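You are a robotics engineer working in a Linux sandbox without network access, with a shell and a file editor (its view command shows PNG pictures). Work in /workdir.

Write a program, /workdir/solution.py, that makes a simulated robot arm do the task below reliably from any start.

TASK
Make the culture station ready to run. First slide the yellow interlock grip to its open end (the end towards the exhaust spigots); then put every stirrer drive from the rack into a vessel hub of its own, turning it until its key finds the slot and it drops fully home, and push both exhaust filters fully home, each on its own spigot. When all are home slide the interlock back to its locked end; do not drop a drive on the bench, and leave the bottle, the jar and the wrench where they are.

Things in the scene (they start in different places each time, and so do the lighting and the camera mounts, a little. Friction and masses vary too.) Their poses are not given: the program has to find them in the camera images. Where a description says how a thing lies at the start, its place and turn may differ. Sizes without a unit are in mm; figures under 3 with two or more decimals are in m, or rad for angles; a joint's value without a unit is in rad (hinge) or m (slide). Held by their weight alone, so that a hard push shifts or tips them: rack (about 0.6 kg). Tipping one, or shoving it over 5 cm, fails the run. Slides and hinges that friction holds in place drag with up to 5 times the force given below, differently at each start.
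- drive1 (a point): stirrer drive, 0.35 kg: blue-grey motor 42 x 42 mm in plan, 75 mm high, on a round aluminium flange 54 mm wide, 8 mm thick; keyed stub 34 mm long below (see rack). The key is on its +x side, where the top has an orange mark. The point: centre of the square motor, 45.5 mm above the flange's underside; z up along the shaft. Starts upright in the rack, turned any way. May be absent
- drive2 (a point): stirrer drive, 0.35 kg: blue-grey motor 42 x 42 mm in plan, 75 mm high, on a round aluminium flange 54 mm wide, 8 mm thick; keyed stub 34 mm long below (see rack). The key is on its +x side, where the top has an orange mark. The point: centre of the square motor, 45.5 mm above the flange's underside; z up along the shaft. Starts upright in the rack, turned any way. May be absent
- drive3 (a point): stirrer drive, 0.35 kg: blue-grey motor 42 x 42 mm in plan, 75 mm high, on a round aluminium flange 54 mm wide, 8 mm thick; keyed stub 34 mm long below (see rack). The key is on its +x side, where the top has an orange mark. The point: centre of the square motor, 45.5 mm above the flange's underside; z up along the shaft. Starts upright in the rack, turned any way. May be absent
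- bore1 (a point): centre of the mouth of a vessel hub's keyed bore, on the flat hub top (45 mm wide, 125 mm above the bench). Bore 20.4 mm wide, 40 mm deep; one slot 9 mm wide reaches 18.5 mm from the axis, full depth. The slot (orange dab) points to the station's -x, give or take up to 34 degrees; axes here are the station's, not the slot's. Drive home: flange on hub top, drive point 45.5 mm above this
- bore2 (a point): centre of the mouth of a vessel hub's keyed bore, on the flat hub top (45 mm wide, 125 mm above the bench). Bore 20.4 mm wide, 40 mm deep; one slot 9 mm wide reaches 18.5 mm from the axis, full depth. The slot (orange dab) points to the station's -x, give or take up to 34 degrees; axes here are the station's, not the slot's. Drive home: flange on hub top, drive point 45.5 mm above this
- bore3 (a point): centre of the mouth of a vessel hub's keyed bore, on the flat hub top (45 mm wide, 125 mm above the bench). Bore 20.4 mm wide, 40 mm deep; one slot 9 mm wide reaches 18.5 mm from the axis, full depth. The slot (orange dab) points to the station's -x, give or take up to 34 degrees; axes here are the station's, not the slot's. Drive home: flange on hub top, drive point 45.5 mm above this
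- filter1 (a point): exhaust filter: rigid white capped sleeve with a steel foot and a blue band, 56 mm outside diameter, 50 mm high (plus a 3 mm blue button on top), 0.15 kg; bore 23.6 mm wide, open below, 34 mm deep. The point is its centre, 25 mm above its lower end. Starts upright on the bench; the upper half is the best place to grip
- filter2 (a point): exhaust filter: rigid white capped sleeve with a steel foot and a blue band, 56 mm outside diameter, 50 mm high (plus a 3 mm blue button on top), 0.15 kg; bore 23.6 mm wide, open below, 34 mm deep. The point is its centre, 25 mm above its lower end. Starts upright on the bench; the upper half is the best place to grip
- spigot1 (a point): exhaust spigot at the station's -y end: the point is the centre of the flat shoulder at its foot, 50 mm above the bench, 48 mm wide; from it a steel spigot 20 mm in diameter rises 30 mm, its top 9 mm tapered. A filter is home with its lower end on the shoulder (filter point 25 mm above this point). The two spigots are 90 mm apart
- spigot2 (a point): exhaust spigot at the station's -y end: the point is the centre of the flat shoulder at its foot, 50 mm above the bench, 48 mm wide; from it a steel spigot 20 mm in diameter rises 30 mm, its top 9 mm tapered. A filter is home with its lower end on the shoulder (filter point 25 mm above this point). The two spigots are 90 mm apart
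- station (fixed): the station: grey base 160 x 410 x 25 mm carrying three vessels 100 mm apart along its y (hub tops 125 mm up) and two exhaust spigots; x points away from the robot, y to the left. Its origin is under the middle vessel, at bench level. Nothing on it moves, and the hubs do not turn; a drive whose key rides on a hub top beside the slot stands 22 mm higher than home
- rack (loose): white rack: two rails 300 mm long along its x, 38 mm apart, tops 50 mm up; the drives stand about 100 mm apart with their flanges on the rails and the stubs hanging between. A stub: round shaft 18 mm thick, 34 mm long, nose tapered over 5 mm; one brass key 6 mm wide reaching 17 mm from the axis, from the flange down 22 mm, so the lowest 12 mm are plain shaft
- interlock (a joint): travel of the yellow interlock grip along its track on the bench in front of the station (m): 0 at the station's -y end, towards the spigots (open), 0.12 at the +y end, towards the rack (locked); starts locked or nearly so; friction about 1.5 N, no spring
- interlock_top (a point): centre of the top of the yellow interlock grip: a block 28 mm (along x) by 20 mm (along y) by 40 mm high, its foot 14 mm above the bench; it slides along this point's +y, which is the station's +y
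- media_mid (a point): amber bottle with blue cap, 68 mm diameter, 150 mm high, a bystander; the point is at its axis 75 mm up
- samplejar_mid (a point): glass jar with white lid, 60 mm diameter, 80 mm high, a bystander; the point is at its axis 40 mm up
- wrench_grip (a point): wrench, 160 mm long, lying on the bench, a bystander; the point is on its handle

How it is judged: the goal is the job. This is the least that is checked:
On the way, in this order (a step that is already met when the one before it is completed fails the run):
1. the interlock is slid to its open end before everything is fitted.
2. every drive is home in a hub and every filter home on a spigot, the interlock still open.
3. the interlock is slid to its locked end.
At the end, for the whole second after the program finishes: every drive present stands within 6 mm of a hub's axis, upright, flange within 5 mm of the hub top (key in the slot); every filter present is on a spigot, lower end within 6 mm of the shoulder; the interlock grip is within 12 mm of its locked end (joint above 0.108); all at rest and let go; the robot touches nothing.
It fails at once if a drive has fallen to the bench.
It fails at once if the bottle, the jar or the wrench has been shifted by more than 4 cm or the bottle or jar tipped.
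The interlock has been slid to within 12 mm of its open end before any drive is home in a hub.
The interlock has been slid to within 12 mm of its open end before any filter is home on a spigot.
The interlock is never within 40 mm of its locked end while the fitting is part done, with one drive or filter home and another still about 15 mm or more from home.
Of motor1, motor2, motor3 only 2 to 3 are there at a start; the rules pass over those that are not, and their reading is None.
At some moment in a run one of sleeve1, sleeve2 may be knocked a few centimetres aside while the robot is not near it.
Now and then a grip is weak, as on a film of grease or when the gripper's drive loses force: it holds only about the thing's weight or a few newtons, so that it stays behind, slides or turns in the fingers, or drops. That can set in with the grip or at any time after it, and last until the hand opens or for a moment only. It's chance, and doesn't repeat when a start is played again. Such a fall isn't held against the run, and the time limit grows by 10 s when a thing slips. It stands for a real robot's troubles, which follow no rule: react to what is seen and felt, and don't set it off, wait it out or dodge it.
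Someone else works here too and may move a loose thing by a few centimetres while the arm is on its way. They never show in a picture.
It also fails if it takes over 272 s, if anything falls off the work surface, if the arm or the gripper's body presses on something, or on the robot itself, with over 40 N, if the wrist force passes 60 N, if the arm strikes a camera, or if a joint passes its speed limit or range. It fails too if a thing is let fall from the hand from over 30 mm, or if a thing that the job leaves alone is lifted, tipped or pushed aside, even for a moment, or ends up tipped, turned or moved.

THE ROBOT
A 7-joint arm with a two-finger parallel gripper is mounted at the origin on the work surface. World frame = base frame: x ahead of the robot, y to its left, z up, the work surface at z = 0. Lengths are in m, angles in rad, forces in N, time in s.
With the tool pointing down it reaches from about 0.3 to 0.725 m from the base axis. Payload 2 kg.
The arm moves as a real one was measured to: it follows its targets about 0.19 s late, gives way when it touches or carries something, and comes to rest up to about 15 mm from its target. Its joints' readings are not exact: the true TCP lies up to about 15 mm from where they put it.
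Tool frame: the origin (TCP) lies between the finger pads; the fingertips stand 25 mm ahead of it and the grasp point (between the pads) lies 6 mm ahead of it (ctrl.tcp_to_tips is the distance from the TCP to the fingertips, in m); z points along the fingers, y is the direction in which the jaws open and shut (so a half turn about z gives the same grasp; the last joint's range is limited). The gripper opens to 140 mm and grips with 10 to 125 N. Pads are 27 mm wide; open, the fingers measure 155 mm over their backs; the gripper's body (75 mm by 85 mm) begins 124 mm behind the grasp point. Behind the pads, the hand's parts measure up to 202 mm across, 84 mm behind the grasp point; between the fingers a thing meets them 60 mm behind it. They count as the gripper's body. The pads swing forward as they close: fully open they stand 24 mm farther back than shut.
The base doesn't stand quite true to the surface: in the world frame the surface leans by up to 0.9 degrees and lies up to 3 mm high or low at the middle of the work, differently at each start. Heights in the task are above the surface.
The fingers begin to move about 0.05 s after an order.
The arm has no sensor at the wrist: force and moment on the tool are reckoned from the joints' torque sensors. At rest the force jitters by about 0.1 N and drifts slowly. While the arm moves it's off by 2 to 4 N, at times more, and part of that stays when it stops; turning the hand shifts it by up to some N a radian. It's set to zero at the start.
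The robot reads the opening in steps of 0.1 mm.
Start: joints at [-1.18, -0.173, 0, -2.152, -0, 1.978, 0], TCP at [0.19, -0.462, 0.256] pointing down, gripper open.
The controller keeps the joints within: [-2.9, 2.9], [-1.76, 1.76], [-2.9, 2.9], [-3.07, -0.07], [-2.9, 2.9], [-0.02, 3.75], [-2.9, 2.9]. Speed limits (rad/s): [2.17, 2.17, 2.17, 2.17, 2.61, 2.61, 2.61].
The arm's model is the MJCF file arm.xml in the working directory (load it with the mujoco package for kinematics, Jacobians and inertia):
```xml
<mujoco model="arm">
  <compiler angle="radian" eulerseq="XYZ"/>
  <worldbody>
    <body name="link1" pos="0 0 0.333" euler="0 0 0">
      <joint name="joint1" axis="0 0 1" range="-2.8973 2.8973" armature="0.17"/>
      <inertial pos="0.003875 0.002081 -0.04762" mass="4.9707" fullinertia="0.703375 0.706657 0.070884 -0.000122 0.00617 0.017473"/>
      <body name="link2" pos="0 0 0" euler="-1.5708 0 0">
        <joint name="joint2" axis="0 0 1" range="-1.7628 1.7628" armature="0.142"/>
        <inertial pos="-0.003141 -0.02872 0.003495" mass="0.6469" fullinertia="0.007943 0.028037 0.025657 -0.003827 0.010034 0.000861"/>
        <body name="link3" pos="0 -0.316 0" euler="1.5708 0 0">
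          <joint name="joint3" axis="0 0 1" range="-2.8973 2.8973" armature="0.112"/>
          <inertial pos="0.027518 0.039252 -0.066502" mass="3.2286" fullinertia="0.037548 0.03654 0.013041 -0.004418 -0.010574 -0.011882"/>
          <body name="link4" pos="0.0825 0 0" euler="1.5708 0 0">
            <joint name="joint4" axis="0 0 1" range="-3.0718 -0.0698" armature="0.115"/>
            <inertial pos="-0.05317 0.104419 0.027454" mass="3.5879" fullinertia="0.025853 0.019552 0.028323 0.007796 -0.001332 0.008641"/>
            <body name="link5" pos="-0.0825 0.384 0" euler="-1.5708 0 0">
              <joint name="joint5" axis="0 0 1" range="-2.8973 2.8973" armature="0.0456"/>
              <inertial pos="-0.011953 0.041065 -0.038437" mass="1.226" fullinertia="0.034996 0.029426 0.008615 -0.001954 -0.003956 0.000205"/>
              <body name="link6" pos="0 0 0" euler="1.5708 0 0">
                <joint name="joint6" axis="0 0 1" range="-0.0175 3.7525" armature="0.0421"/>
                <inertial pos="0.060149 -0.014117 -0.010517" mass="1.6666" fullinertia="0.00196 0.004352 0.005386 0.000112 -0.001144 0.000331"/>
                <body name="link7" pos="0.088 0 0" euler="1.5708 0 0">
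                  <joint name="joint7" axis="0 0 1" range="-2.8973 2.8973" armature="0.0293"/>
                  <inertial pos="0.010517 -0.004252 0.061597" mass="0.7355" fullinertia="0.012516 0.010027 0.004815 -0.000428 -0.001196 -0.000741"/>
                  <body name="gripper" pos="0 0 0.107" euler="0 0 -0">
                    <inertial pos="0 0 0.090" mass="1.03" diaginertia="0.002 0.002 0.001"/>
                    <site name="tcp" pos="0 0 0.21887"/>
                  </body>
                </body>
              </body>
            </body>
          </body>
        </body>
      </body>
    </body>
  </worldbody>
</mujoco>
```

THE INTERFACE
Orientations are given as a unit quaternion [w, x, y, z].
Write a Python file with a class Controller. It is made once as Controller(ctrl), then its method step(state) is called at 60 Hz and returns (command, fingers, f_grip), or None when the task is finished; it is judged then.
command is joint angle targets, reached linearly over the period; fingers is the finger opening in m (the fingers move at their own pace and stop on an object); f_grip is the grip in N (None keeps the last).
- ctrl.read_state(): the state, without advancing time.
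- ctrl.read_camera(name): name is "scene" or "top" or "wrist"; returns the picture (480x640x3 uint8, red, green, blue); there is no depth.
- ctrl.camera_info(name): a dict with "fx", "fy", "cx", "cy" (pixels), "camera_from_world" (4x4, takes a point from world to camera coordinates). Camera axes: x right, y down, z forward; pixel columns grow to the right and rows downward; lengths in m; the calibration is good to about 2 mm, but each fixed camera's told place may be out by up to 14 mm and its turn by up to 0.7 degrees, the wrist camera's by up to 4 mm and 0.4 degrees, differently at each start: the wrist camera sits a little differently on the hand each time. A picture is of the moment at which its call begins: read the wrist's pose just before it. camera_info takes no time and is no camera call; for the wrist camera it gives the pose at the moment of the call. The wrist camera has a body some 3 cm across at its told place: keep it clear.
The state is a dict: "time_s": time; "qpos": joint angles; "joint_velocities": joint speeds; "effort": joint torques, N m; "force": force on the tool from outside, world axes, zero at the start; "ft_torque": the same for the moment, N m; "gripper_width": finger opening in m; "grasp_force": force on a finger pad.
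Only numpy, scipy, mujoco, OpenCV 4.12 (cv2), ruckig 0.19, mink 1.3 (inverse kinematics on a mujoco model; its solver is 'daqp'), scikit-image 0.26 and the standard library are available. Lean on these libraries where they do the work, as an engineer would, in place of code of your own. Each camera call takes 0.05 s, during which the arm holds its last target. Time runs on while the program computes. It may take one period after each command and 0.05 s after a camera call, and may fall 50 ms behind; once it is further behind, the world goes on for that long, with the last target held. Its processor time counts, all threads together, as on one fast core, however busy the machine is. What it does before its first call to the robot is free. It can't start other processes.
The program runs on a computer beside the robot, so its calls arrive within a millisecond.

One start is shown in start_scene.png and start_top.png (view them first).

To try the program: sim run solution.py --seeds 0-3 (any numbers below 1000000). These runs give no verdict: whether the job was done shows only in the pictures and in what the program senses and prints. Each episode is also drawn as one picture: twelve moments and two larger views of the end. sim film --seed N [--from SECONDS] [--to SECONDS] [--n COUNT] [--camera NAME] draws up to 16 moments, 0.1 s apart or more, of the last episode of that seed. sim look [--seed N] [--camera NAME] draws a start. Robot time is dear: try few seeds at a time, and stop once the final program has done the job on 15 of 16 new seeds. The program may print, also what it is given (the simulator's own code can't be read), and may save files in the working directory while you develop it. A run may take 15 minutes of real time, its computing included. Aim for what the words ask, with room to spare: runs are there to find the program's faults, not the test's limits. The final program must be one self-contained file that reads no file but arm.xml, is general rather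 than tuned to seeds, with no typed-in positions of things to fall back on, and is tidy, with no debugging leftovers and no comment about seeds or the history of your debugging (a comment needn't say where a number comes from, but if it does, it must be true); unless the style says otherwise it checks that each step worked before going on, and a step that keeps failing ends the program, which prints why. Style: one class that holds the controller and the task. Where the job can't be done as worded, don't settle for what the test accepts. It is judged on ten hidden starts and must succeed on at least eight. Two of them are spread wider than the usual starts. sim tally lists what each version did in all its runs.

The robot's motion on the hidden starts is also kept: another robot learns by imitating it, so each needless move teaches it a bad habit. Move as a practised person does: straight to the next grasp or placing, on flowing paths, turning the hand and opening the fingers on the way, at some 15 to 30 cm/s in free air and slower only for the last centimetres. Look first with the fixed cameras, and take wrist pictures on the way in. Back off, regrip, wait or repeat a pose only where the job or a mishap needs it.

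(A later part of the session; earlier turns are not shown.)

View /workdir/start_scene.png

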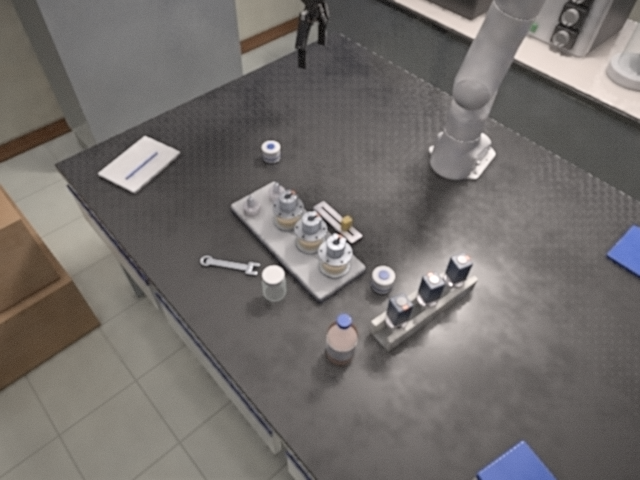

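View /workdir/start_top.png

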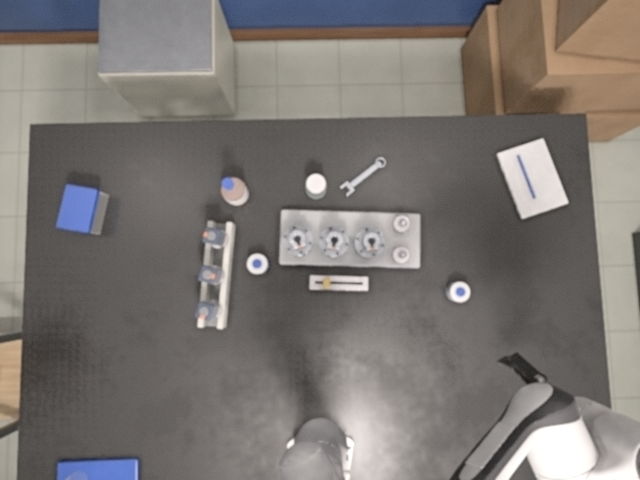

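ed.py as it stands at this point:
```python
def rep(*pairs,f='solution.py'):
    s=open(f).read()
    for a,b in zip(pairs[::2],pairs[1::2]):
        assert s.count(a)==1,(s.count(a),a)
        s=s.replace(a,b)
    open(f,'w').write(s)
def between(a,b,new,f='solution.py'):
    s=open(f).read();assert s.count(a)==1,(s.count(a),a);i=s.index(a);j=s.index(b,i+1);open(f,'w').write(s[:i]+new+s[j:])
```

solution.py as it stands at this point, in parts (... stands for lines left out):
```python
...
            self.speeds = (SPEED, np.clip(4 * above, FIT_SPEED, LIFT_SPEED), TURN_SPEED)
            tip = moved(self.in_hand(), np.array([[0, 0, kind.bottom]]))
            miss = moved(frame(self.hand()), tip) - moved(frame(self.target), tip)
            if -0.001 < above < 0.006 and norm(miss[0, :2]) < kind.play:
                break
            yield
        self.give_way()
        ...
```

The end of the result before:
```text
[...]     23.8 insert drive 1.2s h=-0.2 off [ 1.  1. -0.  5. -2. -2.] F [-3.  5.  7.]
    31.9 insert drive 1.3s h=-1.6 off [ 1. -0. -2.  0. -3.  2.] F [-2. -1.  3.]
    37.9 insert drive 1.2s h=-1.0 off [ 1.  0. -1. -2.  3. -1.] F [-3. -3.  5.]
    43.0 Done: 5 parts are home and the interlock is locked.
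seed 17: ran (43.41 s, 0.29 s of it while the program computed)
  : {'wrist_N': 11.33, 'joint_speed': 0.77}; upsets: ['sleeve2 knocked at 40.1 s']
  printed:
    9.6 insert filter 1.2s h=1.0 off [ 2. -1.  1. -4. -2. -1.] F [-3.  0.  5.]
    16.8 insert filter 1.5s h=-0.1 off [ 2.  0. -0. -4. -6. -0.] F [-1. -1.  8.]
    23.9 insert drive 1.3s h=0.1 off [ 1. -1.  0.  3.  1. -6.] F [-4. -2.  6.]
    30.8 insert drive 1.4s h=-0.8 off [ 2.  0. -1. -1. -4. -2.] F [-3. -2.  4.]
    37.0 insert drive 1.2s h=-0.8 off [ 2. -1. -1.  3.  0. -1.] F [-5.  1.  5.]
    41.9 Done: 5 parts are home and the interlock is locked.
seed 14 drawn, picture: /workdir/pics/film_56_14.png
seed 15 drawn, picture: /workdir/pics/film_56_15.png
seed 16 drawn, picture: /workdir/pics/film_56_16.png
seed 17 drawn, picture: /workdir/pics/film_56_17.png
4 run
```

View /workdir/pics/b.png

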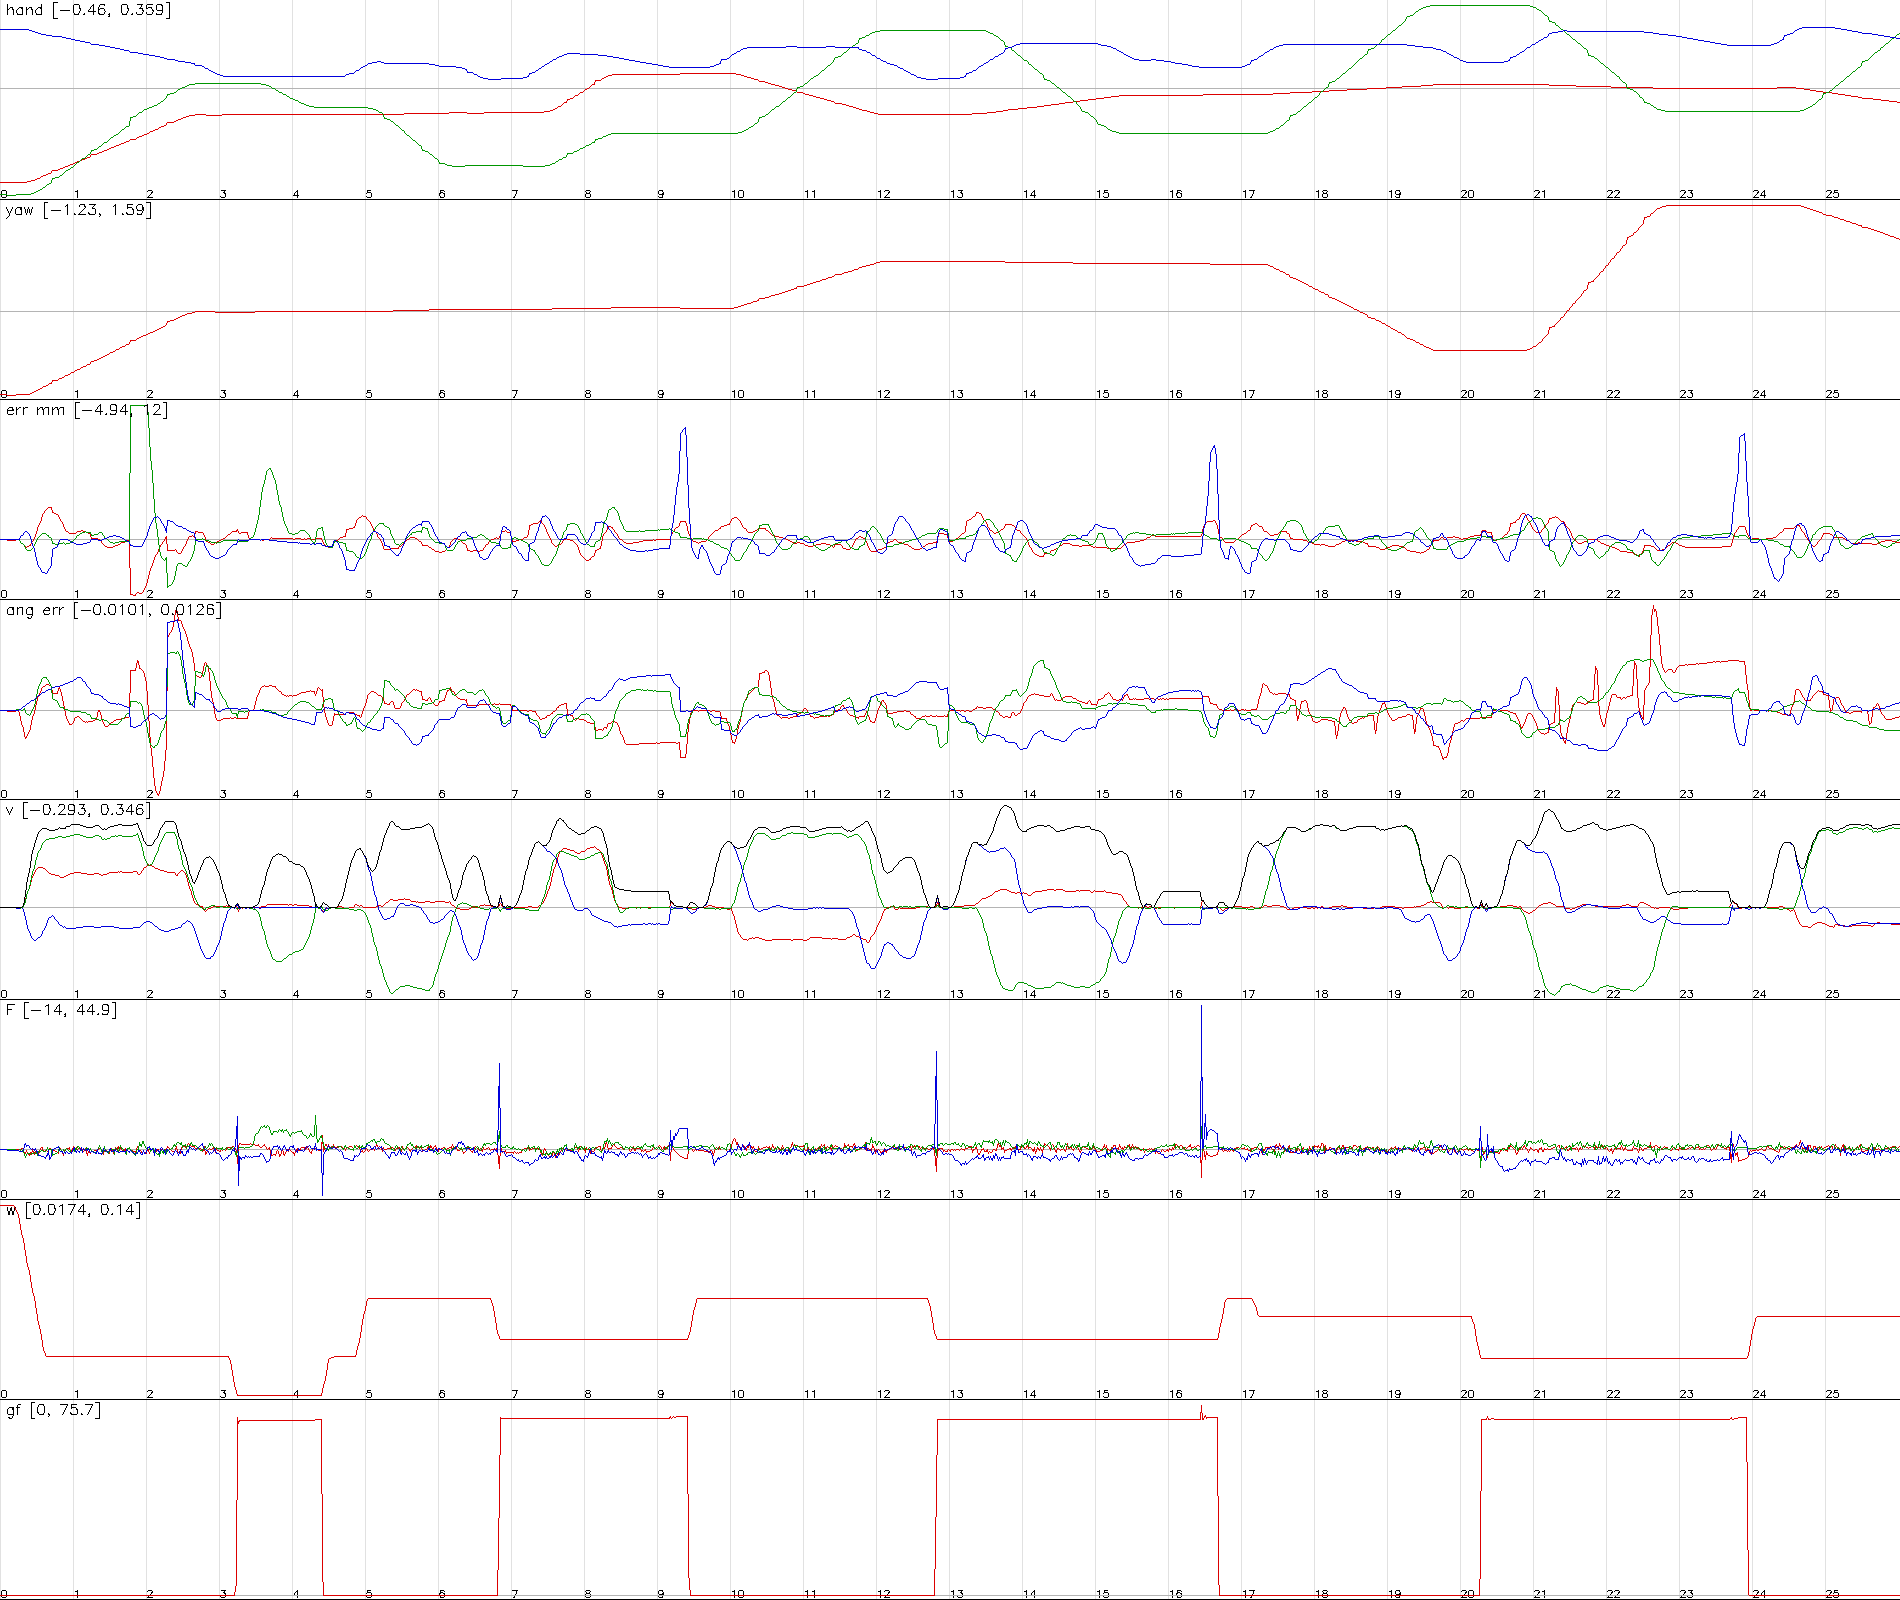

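```bash
cd /workdir; export OMP_NUM_THREADS=1 OPENBLAS_NUM_THREADS=1; python - <<'E'
from ed import *
rep('''            if -0.001 < above < 0.006 and norm(miss[0, :2]) < kind.play:
''','''            near = -0.001 < above < 0.003 - 0.11 * self.motion[1, 2]
            if near and norm(miss[0, :2]) < kind.play:
''')
E
python rp.py 16 24 32 | cut -c1-150; sed -n '1,/^class Controller/p;/# -* estimating/,$p' solution.py; awk 'length>100' solution.py
```

```text
24.39 56ms [('slots', 87, 1)] hand [   1.  -99.  216. 2140.   -4.   -2.] part [ -21.1  345.8   50.  1209. ]
24.93 44ms [('slots', 141, 1)] hand [  -4.  -35.  262. 2262.   -5.    0.] part [ -21.1  345.8   50.  1209. ]
25.46 51ms [('slots', 191, 1)] hand [ -10.  107.  241. 2439.   -3.   -2.] part [ -21.1  345.8   50.  1209. ]
25.98 38ms [('slots', 158, 1)] hand [ -16.  246.  213. 2612.   -3.   -3.] part [ -21.1  345.8   50.  1209. ]
26.19 45ms [('slots', 103, 1), ('part', 27, 1)] hand [ -18.  305.  201. 2684.   -2.   -4.] part [ -26.3  343.3   50.  1192.8]
26.57 50ms [('slots', 46, 1), ('part', 47, 1)] hand [ -24.  345.  168. 2764.   -4.   -2.] part [ -26.5  343.4   49.8 1203.2]
27.54 43ms [('slots', 23, 1), ('held', 35, 1)] hand [ -25.  344.  124. 2769.    0.   -4.] held [  1.6   0.1 -60.7  -1.4   1.2  -0.1]
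28.07 45ms [('slots', 110, 1), ('held', 35, 1)] hand [ -22.  308.  230. 2481.   -0.   -3.] held [  1.5   0.1 -61.1  -1.5   1.2  -0.1]
28.61 43ms [('slots', 83, 1), ('held', 35, 1)] hand [ -18.  247.  247. 1679.   -2.   -1.] held [  1.4   0.1 -60.7  -0.2   1.   -0.1]
29.14 49ms [('slots', 161, 1), ('held', 35, 1)] hand [-14. 186. 247. 878.  -1.  -1.] held [  1.2   0.  -60.2  -0.9   1.    0. ]
29.68 47ms [('slots', 147, 1), ('held', 35, 1)] hand [-10. 124. 247.  77.  -0.  -1.] held [  1.2   0.  -60.3  -1.    0.9   0.1]
30.21 48ms [('slots', 116, 1), ('held', 35, 1)] hand [  -6.   62.  237. -724.   -1.   -1.] held [  1.3   0.  -60.7  -1.6   1.    0.3]
30.43 44ms [('slots', 117, 1), ('held', 35, 1)] hand [   -4.    37.   235. -1045.    -1.    -1.] held [  1.5   0.  -60.7  -1.6   1.    0.4]
31.81 47ms [('slots', 118, 1), ('held', 35, 1)] hand [    1.     1.   184. -1343.    -4.     2.] held [  1.4  -0.  -60.2  -1.1   1.    0.4]
"""Make the culture station ready: open the interlock, fit drives and filters, lock it again.

The fixed cameras give the layout. Wrist pictures taken on the move are matched to edge models
of the things, and a Kalman filter turns the matches into the errors of the arm and the camera
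and the poses of the station and the part. Moves are planned in the station's frame, and a servo
that inverts the arm's soft, late response makes the hand follow them.
A pose vector is x, y, z, yaw, pitch, roll; the hand points down at zero pitch and roll.
"""
from collections import deque
from types import SimpleNamespace as Record

import cv2
import mink
import mujoco
import numpy as np
import ruckig
from numpy.linalg import inv, norm
from scipy.spatial.distance import cdist
from scipy.spatial.transform import Rotation

cv2.setNumThreads(1)

# The arm's response: springs and dampers on the joints and on the flange, friction, dead time,
# and the usual error of the joints' readings.
TICK = 1 / 60
DEAD_TIME = 0.09
CAMERA_TIME = 0.05
JOINT_SPRING = np.diag([40.0, 30, 50, 25, 35, 25, 10])
JOINT_DAMPER = np.diag([4.0, 6, 5, 5, 3, 2, 1])
FLANGE_SPRING = np.diag([400.0, 400, 400, 15, 15, 15])
FLANGE_DAMPER = np.diag([37.0, 37, 37, 2, 2, 2])
JOINT_FRICTION = np.array([0.75, 1.2, 0.6, 1.0, 0.6, 0.6, 0.44])
JOINT_OFFSETS = np.array([-0.007, 0.002, 0.004, -0.003, 0.0215, 0.003, -0.035])
GAIN_P, GAIN_I, GAIN_D = 0.7, 3.5, 0.04

# Motion and hand.
SPEED, LIFT_SPEED, SLIDE_SPEED, FIT_SPEED = 0.27, 0.2, 0.15, 0.055
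TURN_SPEED, TWIST_SPEED = 1.5, 0.3
EASY_WRIST, WRIST_RANGE = 2.25, 2.75
HEADROOM, HOME_GAP = 0.016, 0.004
GRIP_FORCE = 70.0
PICTURE_PERIOD = 0.45
TRIES = 6
DOWN = np.diag([1.0, -1, -1, 1])

# The station's own dimensions, in its frame.
HUBS = np.array([[0, -0.1, 0.125], [0, 0, 0.125], [0, 0.1, 0.125]])
SPIGOTS = np.array([[0.06, -0.195, 0.05], [-0.03, -0.195, 0.05]])
TRACK_X, OPEN_Y, LOCKED_Y, GRIP_TOP = -0.115, -0.08, 0.04, 0.054
GRIP_WIDTH, GRIP_OPENING = 0.02, 0.042
PLATE_TOP, BOTTLE_TOP = 0.025, 0.15

# What the Kalman filter estimates, with the standard deviations it starts from.
PRIOR = {
    "joints": [0.006] * 6 + [0.015],
    "mount": [0.0025] * 3 + [0.004] * 3,
    "lens": [0.005, 0.001, 0.7, 0.7],
    "latency": [0.008],
    "shake": [0.0002] * 3 + [0.0007] * 3,
    "station": [0.02, 0.02, 0.003, 0.03, 0.008, 0.008],
    "slots": [0.08] * 3,
    "grip": [0.004],
    "part": [0.003, 0.003, 0.001, 0.1, 0.004, 0.004],
    "held": [0.002, 0.0003, 0.002, 0.008, 0.003, 0.002],
}
PIXEL_NOISE, JOINT_DRIFT = 0.9, 0.0004
SIGMA = np.concatenate(list(PRIOR.values()))
_ends = np.cumsum([len(sigmas) for sigmas in PRIOR.values()])
BLOCK = {name: np.arange(end - len(PRIOR[name]), end) for name, end in zip(PRIOR, _ends)}


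# ---------------------------------------------------------------------------------- geometry

def frame(vector):
    """4x4 matrix (or a stack of them) from pose vectors."""
    vector = np.asarray(vector, float)
    matrix = np.zeros(vector.shape[:-1] + (4, 4))
    matrix[..., :3, :3] = Rotation.from_euler("ZYX", vector[..., 3:]).as_matrix()
    matrix[..., :3, 3] = vector[..., :3]
    matrix[..., 3, 3] = 1
    return matrix


def vector_of(matrix):
    return np.r_[matrix[:3, 3], Rotation.from_matrix(matrix[:3, :3]).as_euler("ZYX")]


def moved(matrix, points):
    return points @ np.swapaxes(matrix[..., :3, :3], -1, -2) + matrix[..., None, :3, 3]


def wrap(angle):
    return (angle + np.pi) % (2 * np.pi) - np.pi


def spread(reach, count):
    return np.linspace(-reach, reach, count)


def on_station(place):
    return abs(place[0] - 0.015) < 0.08 and abs(place[1] + 0.05) < 0.205


def pose_grid(x=0, y=0, z=0, yaw=0, pitch=0, roll=0):
    """Pose vectors for all combinations of the given values."""
    return np.stack(np.meshgrid(x, y, z, yaw, pitch, roll), -1).reshape(-1, 6).astype(float)


# -------------------------------------------------------------------------- models of things
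# An edge model has rows of point, tangent, cue and wall. The cue says how the surface to the left
# of the tangent differs from that to its right. The rim of a wall counts only while the wall
# faces away from the camera, its foot only while the wall faces the camera.
RIM, FLAT, FOOT = 1, 0, -1
LIGHTER, DARKER, REDDER, BLUER, YELLOWER, UNLIKE = range(6)
CUE_WEIGHTS = np.float32([[1 / 3] * 3, [-1 / 3] * 3, [1, 0, -1], [-1, 0, 1], [0, 1, -1], [0, 0, 0]])


def line(start, end, z, count, cue=UNLIKE, wall=FLAT):
    start, end = np.r_[start, z], np.r_[end, z]
    points = np.linspace(start, end, count + 2)[1:-1]
    return np.c_[points, np.tile(np.r_[(end - start) / norm(end - start), cue, wall], (count, 1))]


def box(x0, x1, y0, y1, z, spacing, cue=UNLIKE, wall=FLAT):
    corners = np.array([[x0, y0], [x1, y0], [x1, y1], [x0, y1], [x0, y0]])
    return np.vstack([line(a, b, z, max(1, round(norm(b - a) / spacing) - 1), cue, wall)
                      for a, b in zip(corners, corners[1:])])


def ring(x, y, z, radius, count, cue=UNLIKE, wall=FLAT):
    angles = 2 * np.pi * (np.arange(count) + 0.5) / count
    return np.array([[x + radius * np.cos(a), y + radius * np.sin(a), z,
                      -np.sin(a), np.cos(a), 0, cue, wall] for a in angles])


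def placed(matrix, edges):
    return np.hstack([moved(matrix, edges[:, :3]), edges[:, 3:6] @ matrix[:3, :3].T, edges[:, 6:]])


def pattern(*patches):
    """Rows of point and expected colour, for searching; from (outline, colour) pairs."""
    return np.vstack([np.c_[e[:, :3], np.tile(colour, (len(e), 1))] for e, colour in patches])


WHITE, GREY, DARK = (220, 220, 220), (175, 175, 175), (70, 70, 70)
ORANGE, SLATE, BLUE = (240, 160, 110), (100, 118, 150), (90, 115, 210)

STATION_EDGES = np.vstack(
    [box(-0.0645, 0.0945, -0.2545, 0.1545, 0.0235, 0.02, LIGHTER, RIM),
     box(-0.065, 0.095, -0.255, 0.155, 0.006, 0.02, LIGHTER, FOOT),
     box(TRACK_X - 0.0197, TRACK_X + 0.0197, -0.105, 0.065, 0.012, 0.012, LIGHTER, RIM),
     box(TRACK_X - 0.004, TRACK_X + 0.004, -0.09, 0.05, 0.0125, 0.012, DARKER)]
    + [ring(0.036 * np.cos(a), y + 0.036 * np.sin(a), 0.088, 0.0036, 4, DARKER)
       for y in HUBS[:, 1] for a in 0.3 + np.arange(6) * np.pi / 3])
STATION_PATTERN = pattern(
    (box(-0.057, 0.087, -0.247, 0.147, 0.025, 0.025), GREY),
    (box(-0.075, 0.105, -0.265, 0.165, 0.02, 0.025), DARK),
    (box(TRACK_X - 0.013, TRACK_X + 0.013, -0.098, 0.058, 0.012, 0.02), GREY),
    (box(TRACK_X - 0.028, TRACK_X + 0.028, -0.113, 0.073, 0.01, 0.02), DARK),
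    *[(ring(*hub, 0.004, 6), DARK) for hub in HUBS],
    *[(ring(*hub, 0.016, 6), GREY) for hub in HUBS])
HUB_EDGES = np.vstack([ring(0, 0, 0, 0.0102, 18, DARKER)[2:-2],
                       line((0.018, 0.0045), (0.01, 0.0045), 0, 3, DARKER),
                       line((0.01, -0.0045), (0.018, -0.0045), 0, 3, DARKER),
                       box(0.018, 0.024, -0.0049, 0.0049, 0.0003, 0.0022, REDDER)])
HUB_PATTERN = pattern((box(0.02, 0.022, -0.003, 0.003, 0, 0.002), ORANGE),
                      (box(0.011, 0.016, -0.003, 0.003, 0, 0.002), DARK),
                      (ring(0, 0, 0, 0.02, 16)[1:-1], GREY),
                      (ring(0, 0, 0, 0.014, 16)[1:-1], GREY))
GRIP_EDGES = box(-0.0136, 0.0136, -0.0096, 0.0096, GRIP_TOP - 0.001, 0.004, REDDER, RIM)

# A part's origin is the face it rests on. It reaches from `bottom` to `top`, starts at height
# `rest`, is held with the TCP `hold` above its origin and goes `depth` into or over its seat,
# which it must be lined up with to within `play`. It is first found by a coloured spot on its top.
_mark = box(0.012, 0.0202, -0.006, 0.006, 0.0845, 0.0025, REDDER)
DRIVE = Record(
    name="drive", width=0.042, opening=0.068, radius=0.03, bottom=-0.034, top=0.086, rest=0.05,
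    hold=0.059, depth=0.034, play=0.002, weight=3.4, seats=HUBS,
    spot_cue=REDDER, spot_offset=0.016, spot_size=0.003,
    edges=np.vstack([ring(0, 0, 0.086, 0.012, 24, UNLIKE)[3:-3], _mark[_mark[:, 0] > 0.0125],
                     box(-0.0204, 0.0204, -0.0204, 0.0204, 0.082, 0.005, UNLIKE, RIM)]),
    pattern=pattern((box(0.014, 0.018, -0.004, 0.004, 0.085, 0.002), ORANGE),
                    (ring(0, 0, 0.086, 0.004, 4), GREY),
                    (ring(0, 0, 0.086, 0.009, 12), GREY),
                    (ring(0, 0, 0.083, 0.0165, 20)[2:-2], SLATE),
                    (ring(0, 0, 0.083, 0.023, 4), SLATE)))
FILTER = Record(
    name="filter", width=0.056, opening=0.08, radius=0.028, bottom=0.0, top=0.053, rest=0.0,
    hold=0.04, depth=0.03, play=0.004, weight=1.5, seats=SPIGOTS,
    spot_cue=BLUER, spot_offset=0.0, spot_size=0.008,
    edges=np.vstack([ring(0, 0, 0.0525, 0.014, 24, BLUER),
                     ring(0, 0, 0.0495, 0.028, 32, LIGHTER, RIM)]),
    pattern=pattern((ring(0, 0, 0.053, 0.005, 6), BLUE),
                    (ring(0, 0, 0.053, 0.011, 16), BLUE),
                    (ring(0, 0, 0.05, 0.018, 16), WHITE),
                    (ring(0, 0, 0.05, 0.024, 16), WHITE)))


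def new_part(kind, pose, tries=0):
    """`seat` is set once it is home, `turn` is its yaw in the hand, `seen` its last sighting."""
    return Record(kind=kind, pose=pose, tries=tries, seat=None, turn=None, seen=-np.inf)


# ---------------------------------------------------------------------------------- pictures
# A camera is a record of `pose` (camera from the frame worked in) and `lens` (fx, fy, cx, cy, k1).

def developed(raw):
    """The picture smoothed a little and balanced so that the bench is a neutral grey."""
    sample = raw[60:300:8, 100:540:8].reshape(-1, 3) + 1.0
    cast = np.median(sample / sample.mean(1, keepdims=True), axis=0)
    image = cv2.transform(raw.astype(np.float32), np.diag(1 / cast))
    return cv2.GaussianBlur(np.minimum(image, np.float32(250 / cast.max())), (3, 3), 0.6)


def project(camera, points):
    local = moved(camera.pose, points)
    rays = local[..., :2] / np.maximum(local[..., 2:], 0.02)
    squared = np.minimum(rays[..., :1] ** 2 + rays[..., 1:] ** 2, 2)
    return rays * (1 + camera.lens[4] * squared) * camera.lens[:2] + camera.lens[2:4]


def back_project(camera, pixels, z):
    """Where the pixels' rays meet height z."""
    eye = inv(camera.pose)
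    rays = np.c_[(pixels - camera.lens[2:4]) / camera.lens[:2], np.ones(len(pixels))]
    rays = rays @ eye[:3, :3].T
    return eye[:3, 3] + rays * ((z - eye[2, 3]) / rays[:, 2:])


def in_picture(pixels, border=10):
    return np.all((pixels > border) & (pixels < np.array([640, 480]) - border), axis=-1)


def colours(image, pixels):
    return cv2.remap(image, pixels.astype(np.float32), None, cv2.INTER_LINEAR,
                     borderMode=cv2.BORDER_REPLICATE)


def spots(image, camera, cue, z, size):
    """Centres of the spots of a colour, taken to lie at height z; the strongest first."""
    tint = cv2.transform(image, CUE_WEIGHTS[cue][None])
    span = 2 * int(1.2 * size * camera.lens[0] / max(inv(camera.pose)[2, 3] - z, 0.15)) + 1
    for _ in range(2):
        tint = cv2.blur(tint, (max(span, 3),) * 2)
    rows, columns = np.nonzero((tint == cv2.dilate(tint, np.ones((span + 4,) * 2, np.uint8)))
                               & (tint > np.median(tint[::8, ::8]) + 8))
    order = np.argsort(-tint[rows, columns])
    return back_project(camera, np.c_[columns, rows][order], z)


def best_match(image, camera, model, frames):
    """Index and correlation of the frame at which the pattern is most like the picture."""
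    def features(rgb):
        tint = rgb[..., 0] - rgb[..., 2]
        red, blue, light = np.clip(tint, 0, 70), np.clip(-tint, 0, 40), rgb[..., 1]
        cues = np.stack([0.6 * red, 2 * blue, 0.4 * light], -2)
        return cues - cues.mean(-1, keepdims=True)

    seen = features(colours(image, project(camera, moved(frames, model[:, :3]))))
    blur = 1.1 * moved(camera.pose @ frames[0], model[:1, :3])[0, 2] / camera.lens[0]
    mixing = np.exp(-0.5 * (cdist(model[:, :3], model[:, :3]) / blur) ** 2)
    wanted = features(mixing @ model[:, 3:] / mixing.sum(1, keepdims=True))
    noise = 6 * len(model)
    scores = (seen * wanted).sum((1, 2)) / np.sqrt((seen ** 2).sum((1, 2)) + noise) / norm(wanted)
    return scores.argmax(), scores.max()


def search(image, camera, model, poses):
    index, score = best_match(image, camera, model, frame(poses))
    return poses[index], score


def edge_strength(image, pixels, normals, cues, offsets):
    """How strongly each edge point's cue shows at each offset along its normal."""
    along = pixels[:, None] + offsets[:, None] * normals[:, None]
    step = (colours(image, along + 0.8 * normals[:, None])
            - colours(image, along - 0.8 * normals[:, None]))
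    signed = np.einsum("nkc,nc->nk", step, CUE_WEIGHTS[cues])
    return np.where((cues == UNLIKE)[:, None], norm(step, axis=2) / 1.7, signed)


def find_station(image, camera):
    """The station's pose, tried beside every yellow spot that may be its grip."""
    grips = spots(image, camera, YELLOWER, GRIP_TOP, 0.008)
    grips = grips[norm(grips[:, :2], axis=1) < 0.75][:3]
    best, best_score = None, 0.55
    for grip in grips:
        poses = pose_grid(grip[0], grip[1], yaw=spread(np.pi, 121))
        origins = moved(frame(poses), -pose_grid(TRACK_X, LOCKED_Y - 0.008 * np.arange(4))[:, :3])
        poses = np.c_[origins.reshape(-1, 3), np.repeat(poses[:, 3:], 4, axis=0)]
< truncated lines 305-360 >
...e hand's true pose in the station's frame."""
        tool = self.kinematics(self.state["qpos"] + self.value("joints"))
        return self.within_range(vector_of(inv(frame(self.value("station"))) @ tool @ DOWN))

    def in_hand(self, estimate=None):
        return frame(self.value("held", estimate)) @ self.held.turn

    def held_pose(self):
        return vector_of(frame(self.hand()) @ self.in_hand())

    def wrist_camera(self, state, estimate=None):
        """The wrist camera, and the hand, in the station's frame when a picture was taken."""
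        def value(block):
            return self.value(block, estimate)

        q = state["qpos"] + value("joints") + value("latency") * state["joint_velocities"]
        station, shake, mount = frame([value("station"), value("shake"), value("mount")])
        tool = inv(station) @ self.kinematics(q) @ shake
        zoom, barrel, right, down = value("lens")
        lens = self.lens * [1 + zoom, 1 + zoom, 1, 1, 1] + [0, 0, right, down, barrel]
        return Record(pose=inv(tool @ self.mount @ mount), lens=lens, hand=tool @ DOWN)

    def picture(self, name):
        return developed(self.ctrl.read_camera(name))

    def first_look(self):
        """Find the station in each fixed camera, then everything else relative to it."""
        images = {}
        for name in ("top", "scene"):
            info, image = self.ctrl.camera_info(name), self.picture(name)
            camera = Record(pose=np.array(info["camera_from_world"]),
                            lens=np.array([info["fx"], info["fy"], info["cx"], info["cy"], 0]))
            station = find_station(image, camera)
            if station is None:
                continue
            if not images:
                self.reset("station", station)
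            elif norm(station[:2] - self.value("station")[:2]) > 0.08:
                continue
            camera.pose = camera.pose @ frame(station)
            self.fixed_cameras[name], images[name] = camera, image
        if not images:
            raise RuntimeError("the fixed cameras do not find the station")

        name = next(iter(images))
        image, camera = images[name], self.fixed_cameras[name]
        grips = [y for x, y, _ in spots(image, camera, YELLOWER, GRIP_TOP, 0.008)
                 if abs(x - TRACK_X) < 0.02 and OPEN_Y - 0.02 < y < LOCKED_Y + 0.02]
        if not grips:
            raise RuntimeError("the interlock grip is not on its track")
        self.reset("grip", grips[:1])
        self.reset("slots", [self.find_slot(image, camera, hub)[0] for hub in HUBS])
        if not self.survey(images):
            raise RuntimeError("the fixed cameras do not find two filters and at least two drives")
        self.note_bystanders(image, camera)
        self.state = self.ctrl.read_state()
        self.take_over()
        self.start_pose = self.hand()

    @staticmethod
    def find_slot(image, camera, hub):
        pose, score = search(image, camera, HUB_PATTERN, pose_grid(*hub, np.pi + spread(0.9, 37)))
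        return pose[3], score

    def survey(self, images):
        """List the parts still to be fitted from the fixed cameras. False if one is missing.

        A part that slipped may also stand on the station's plate or on a seat.
        """
        base = inv(frame(self.value("station")))[:2, 3]
        parts = [part for part in self.parts if part.seat is not None]
        for kind in (DRIVE, FILTER):
            fitted = [part.pose for part in parts if part.kind is kind]
            loose = [part for part in self.parts if part.kind is kind and part.seat is None]
            areas = [(np.r_[base, kind.rest], 0.8, False)]
            if loose:
                areas += [(seat + [0, 0, 0.01], 0.035, True) for seat in kind.seats]
                areas += [(np.r_[base, PLATE_TOP], 0.8, True)] * (kind is FILTER)
            poses = []
            for name, image in images.items():
                camera = self.fixed_cameras[name]
                for centre, reach, raised in areas:
                    for pose in find_parts(image, camera, kind, centre, reach, 20):
                        tops = np.array([pose, *poses, *fitted])[:, :3] + [0, 0, kind.top]
                        aliases = back_project(camera, project(camera, tops), tops[0, 2])
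                        new = np.all(norm(aliases[1:] - aliases[0], axis=1) > 0.04)
                        if new and on_station(pose) == raised:
                            poses.append(pose)
                if loose and len(poses) >= len(loose):
                    break
            if len(poses) < (len(loose) if self.parts else 2):
                return False
            tries = max((part.tries for part in loose), default=0)
            parts += [new_part(kind, pose, tries) for pose in poses[:len(kind.seats) - len(fitted)]]
        self.parts = parts
        return True

    def note_bystanders(self, image, camera):
        """Keep clear of the rack, which runs under the drives, and of the blue-capped bottle."""
        drives = np.array([part.pose[:2] for part in self.parts if part.kind is DRIVE])
        along = np.linalg.svd(drives - drives.mean(0))[2][0]
        self.rack = drives.mean(0) + np.outer(spread(0.18, 13), along)
        self.bystanders = [(x, y, 0.036, DRIVE.rest) for x, y in self.rack]
        base = inv(frame(self.value("station")))[:2, 3]
        parts = np.array([part.pose[:2] for part in self.parts])
        for cap in spots(image, camera, BLUER, BOTTLE_TOP, 0.008):
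            blueness = colours(image, project(camera, cap[None])[None])[0, 0] @ CUE_WEIGHTS[BLUER]
            if (blueness > 50 and norm(cap[:2] - base) < 0.85
                    and norm(parts - cap[:2], axis=1).min() > 0.055):
                self.bystanders.append((*cap[:2], 0.04, BOTTLE_TOP))

    def look(self, part=None):
        """Take a wrist picture and update the station and the held or the given part.

        The arm holds its target during the call, so that target is first set half-way ahead.
        """
        self.lead = CAMERA_TIME / 2
        yield
        self.lead = 0.0
        state = self.ctrl.read_state()
        self.digest(Record(state=state, image=self.picture("wrist")), part)
        self.state = self.ctrl.read_state()
        self.picture_time = self.now

    def digest(self, shot, part):
        self.reset("shake", 0, 1 + 2 * norm(shot.state["joint_velocities"]))
        self.covariance[BLOCK["joints"], BLOCK["joints"]] += JOINT_DRIFT ** 2
        self.see_station(shot)
        if self.held:
            self.see_held(shot)
        elif part:
            self.see_part(shot, part)

    def see_station(self, shot):
        camera = self.wrist_camera(shot.state)
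        if not self.station_seen:
            grip = np.array([TRACK_X, self.value("grip")[0], GRIP_TOP])
            shifts = spots(shot.image, camera, YELLOWER, GRIP_TOP, 0.008)[:2] - grip
            shifts = shifts[norm(shifts, axis=1) < 0.06]
            if not len(shifts) or not self.visible(shot, camera, grip + shifts[:1]).all():
                return
            camera.pose = camera.pose @ frame(np.r_[shifts[0], 0, 0, 0])
            in_view = self.visible(shot, camera, STATION_PATTERN[:, :3] + [0, 0, 0.004])
            pose, score = refine_station(shot.image, camera, STATION_PATTERN[in_view], np.zeros(6))
            if score < 0.5:
                return
            self.reset("station", vector_of(
                frame(self.value("station")) @ frame(pose + np.r_[shifts[0], 0, 0, 0])))

        def edges(estimate, _):
            slots, grip = self.value("slots", estimate), self.value("grip", estimate)[0]
            hubs = frame(np.c_[HUBS, slots, np.zeros((3, 2))])
            return np.vstack([STATION_EDGES, GRIP_EDGES + [TRACK_X, grip, 0, 0, 0, 0, 0, 0]]
                             + [placed(hub, HUB_EDGES if seen else HUB_EDGES[:14])
                                for hub, seen in zip(hubs, self.slot_seen)])

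        for index, hub in enumerate(HUBS):
            if (self.station_seen and not self.slot_seen[index]
                    and self.visible(shot, camera, hub + ring(0, 0, 0, 0.022, 8)[2:6, :3]).all()):
                angle, score = self.find_slot(shot.image, camera, hub)
                if score > 0.6:
                    self.estimate[BLOCK["slots"][index]], self.slot_seen[index] = angle, True
        self.station_seen |= self.match_edges(shot, edges, ["slots", "grip"])

    def see_part(self, shot, part):
        kind, camera = part.kind, self.wrist_camera(shot.state)
        if kind is DRIVE:
            self.count_drives(shot, camera, part)
        poses = find_parts(shot.image, camera, kind, part.pose, 0.075, 3)
        if not poses:
            return
        pose = min(poses, key=lambda p: norm(p[:2] - part.pose[:2]))
        pose[3] = part.pose[3] + wrap(pose[3] - part.pose[3])
        if (part.seen < 0 or norm(pose[:2] - part.pose[:2]) > 0.004
                or abs(pose[3] - part.pose[3]) > 0.3):
            self.reset("part", pose, np.array([1, 1, 12 if on_station(pose) else 1, 1, 1, 1]))
        if self.match_edges(shot, lambda estimate, _: placed(
                frame(self.value("part", estimate)), kind.edges), ["part"], part):
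            pose = self.value("part")
        part.pose, part.seen = pose, self.now

    def count_drives(self, shot, camera, part):
        """Add a drive that stands in the rack but that the fixed cameras did not make out."""
        known = np.array([other.pose[:2] for other in self.parts if other.kind is DRIVE])
        if len(known) == len(HUBS):
            return
        for pose in find_parts(shot.image, camera, DRIVE, part.pose, 0.25, 5):
            if (norm(known - pose[:2], axis=1).min() > 0.07
                    and norm(self.rack - pose[:2], axis=1).min() < 0.025):
                self.parts.append(new_part(DRIVE, pose))
                return

    def see_held(self, shot):
        """Measure how the part sits in the fingers, which also shows whether it has slid."""
        kind, camera = self.held.kind, self.wrist_camera(shot.state)
        slides = pose_grid(x=spread(0.012, 17), z=np.arange(-0.048, 0.03, 0.002))
        poses = self.value("held") + slides
        index, score = best_match(shot.image, camera, kind.pattern,
                                  camera.hand @ frame(poses) @ self.held.turn)
        _, unmoved = best_match(shot.image, camera, kind.pattern,
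                                (camera.hand @ self.in_hand())[None])
        if score < 0.6:
            return
        if score > unmoved + 0.04:
            self.reset("held", poses[index], np.array([2, 1, 5, 1, 2, 1]))
        sliding = BLOCK["held"][[0, 2]]
        self.covariance[sliding, sliding] += np.array([0.0003, 0.001]) ** 2
        self.match_edges(shot, lambda estimate, view: placed(
            view.hand @ self.in_hand(estimate), kind.edges), ["held"], self.held)

    def visible(self, shot, camera, points, subject=None):
        """Which points are in the wrist picture, hidden by neither the hand nor other things."""
        eye = inv(camera.pose)[:3, 3]
        clear = in_picture(project(camera, points))

        half = shot.state["gripper_width"] / 2
        local, origin = moved(inv(camera.hand), points), moved(inv(camera.hand), eye[None])
        for x in spread(0.018, 7):
            share = (x - origin[0, 0]) / np.maximum(local[:, 0] - origin[0, 0], 1e-6)
            _, y, z = (origin + (local - origin) * share[:, None]).T
            outside = abs(y) - half
            pad = (abs(x) < 0.014) & (z > -0.028) & (outside > -0.001) & (outside < 0.011)
            linkage = ((z > 0.04) & (outside < 0.03)
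                       & (abs(y) > np.interp(z, [0.05, 0.11], [half - 0.001, 0.012])))
            clear &= (share > 1) | ~(pad | linkage | (z > 0.128))

        solids = np.array([(*row, 0) for row in self.obstacles(subject) if row[3] > PLATE_TOP])
        if self.held and subject is not self.held:
            kind, (x, y, z) = self.held.kind, (camera.hand @ self.in_hand())[:3, 3]
            solids = np.vstack([solids, (x, y, kind.radius + 0.003, z + kind.top, z - 0.01)])
        rays = eye - points
        offsets = solids[:, :2] - points[:, None, :2]
        nearest = (offsets * rays[:, None, :2]).sum(2) / (rays[:, :2] ** 2 + 1e-9).sum(1)[:, None]
        top, bottom = ((solids[:, k] - points[:, 2:]) / rays[:, 2:] for k in (3, 4))
        nearest = np.clip(nearest, np.maximum(bottom, 0), top)
        inside = norm(nearest[..., None] * rays[:, None, :2] - offsets, axis=2) < solids[:, 2]
        return clear & ~(inside & (solids[:, 3] > points[:, 2:] + 0.004)).any(1)

    def match_edges(self, shot, model, blocks, subject=None):
        """Kalman update from where a model's edges show in the picture. True if they fit."""
        def pixels_at(estimate):
            view = self.wrist_camera(shot.state, estimate)
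            return project(view, model(estimate, view)[used, :3])

        camera = self.wrist_camera(shot.state)
        edges = model(self.estimate, camera)
        facing = np.cross(edges[:, 3:6], inv(camera.pose)[:3, 3] - edges[:, :3])[:, 2]
        used = self.visible(shot, camera, edges[:, :3], subject) & (facing * edges[:, 7] >= 0)
        if used.sum() < 15:
            return False
        edges, pixels = edges[used], pixels_at(self.estimate)
        tangents = project(camera, edges[:, :3] + 1e-4 * edges[:, 3:6]) - pixels
        normals = tangents[:, ::-1] * [1, -1] / norm(tangents, axis=1, keepdims=True)

        slopes = np.zeros((len(edges), len(SIGMA)))
        for block in ["joints", "mount", "lens", "latency", "shake", "station"] + blocks:
            for index in BLOCK[block]:
                nudged = self.estimate.copy()
                nudged[index] += 1e-6
                slopes[:, index] = ((pixels_at(nudged) - pixels) * normals).sum(1) / 1e-6

        offsets = spread(12, 121)
        strength = edge_strength(shot.image, pixels, normals, edges[:, 6].astype(int), offsets)
        peaks = (strength > 7) & (strength == cv2.dilate(strength, np.ones((1, 9), np.uint8)))
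        peaks[:, [0, -1]] = False
        strength = np.sqrt(np.where(peaks, strength, 0))
        prior, change = inv(self.covariance), np.zeros(len(SIGMA))
        for reach in (7, 5, 3.5, 2.5, 1.5, 1, 0.7, 0.7):
            expected = slopes @ change
            votes = strength * np.exp(-0.5 * ((offsets - expected[:, None]) / (reach + 0.5)) ** 2)
            found = offsets[votes.argmax(1)]
            weights = (votes.max(1) > 0.3) / (1 + ((found - expected) / reach) ** 2) ** 2
            weighted = slopes.T * weights / PIXEL_NOISE ** 2
            information = prior + weighted @ slopes
            change = np.linalg.solve(information, weighted @ found)
        if weights.mean() < 0.35:
            return False
        self.estimate += change
        self.covariance = inv((information + information.T) / 2)
        return True
```

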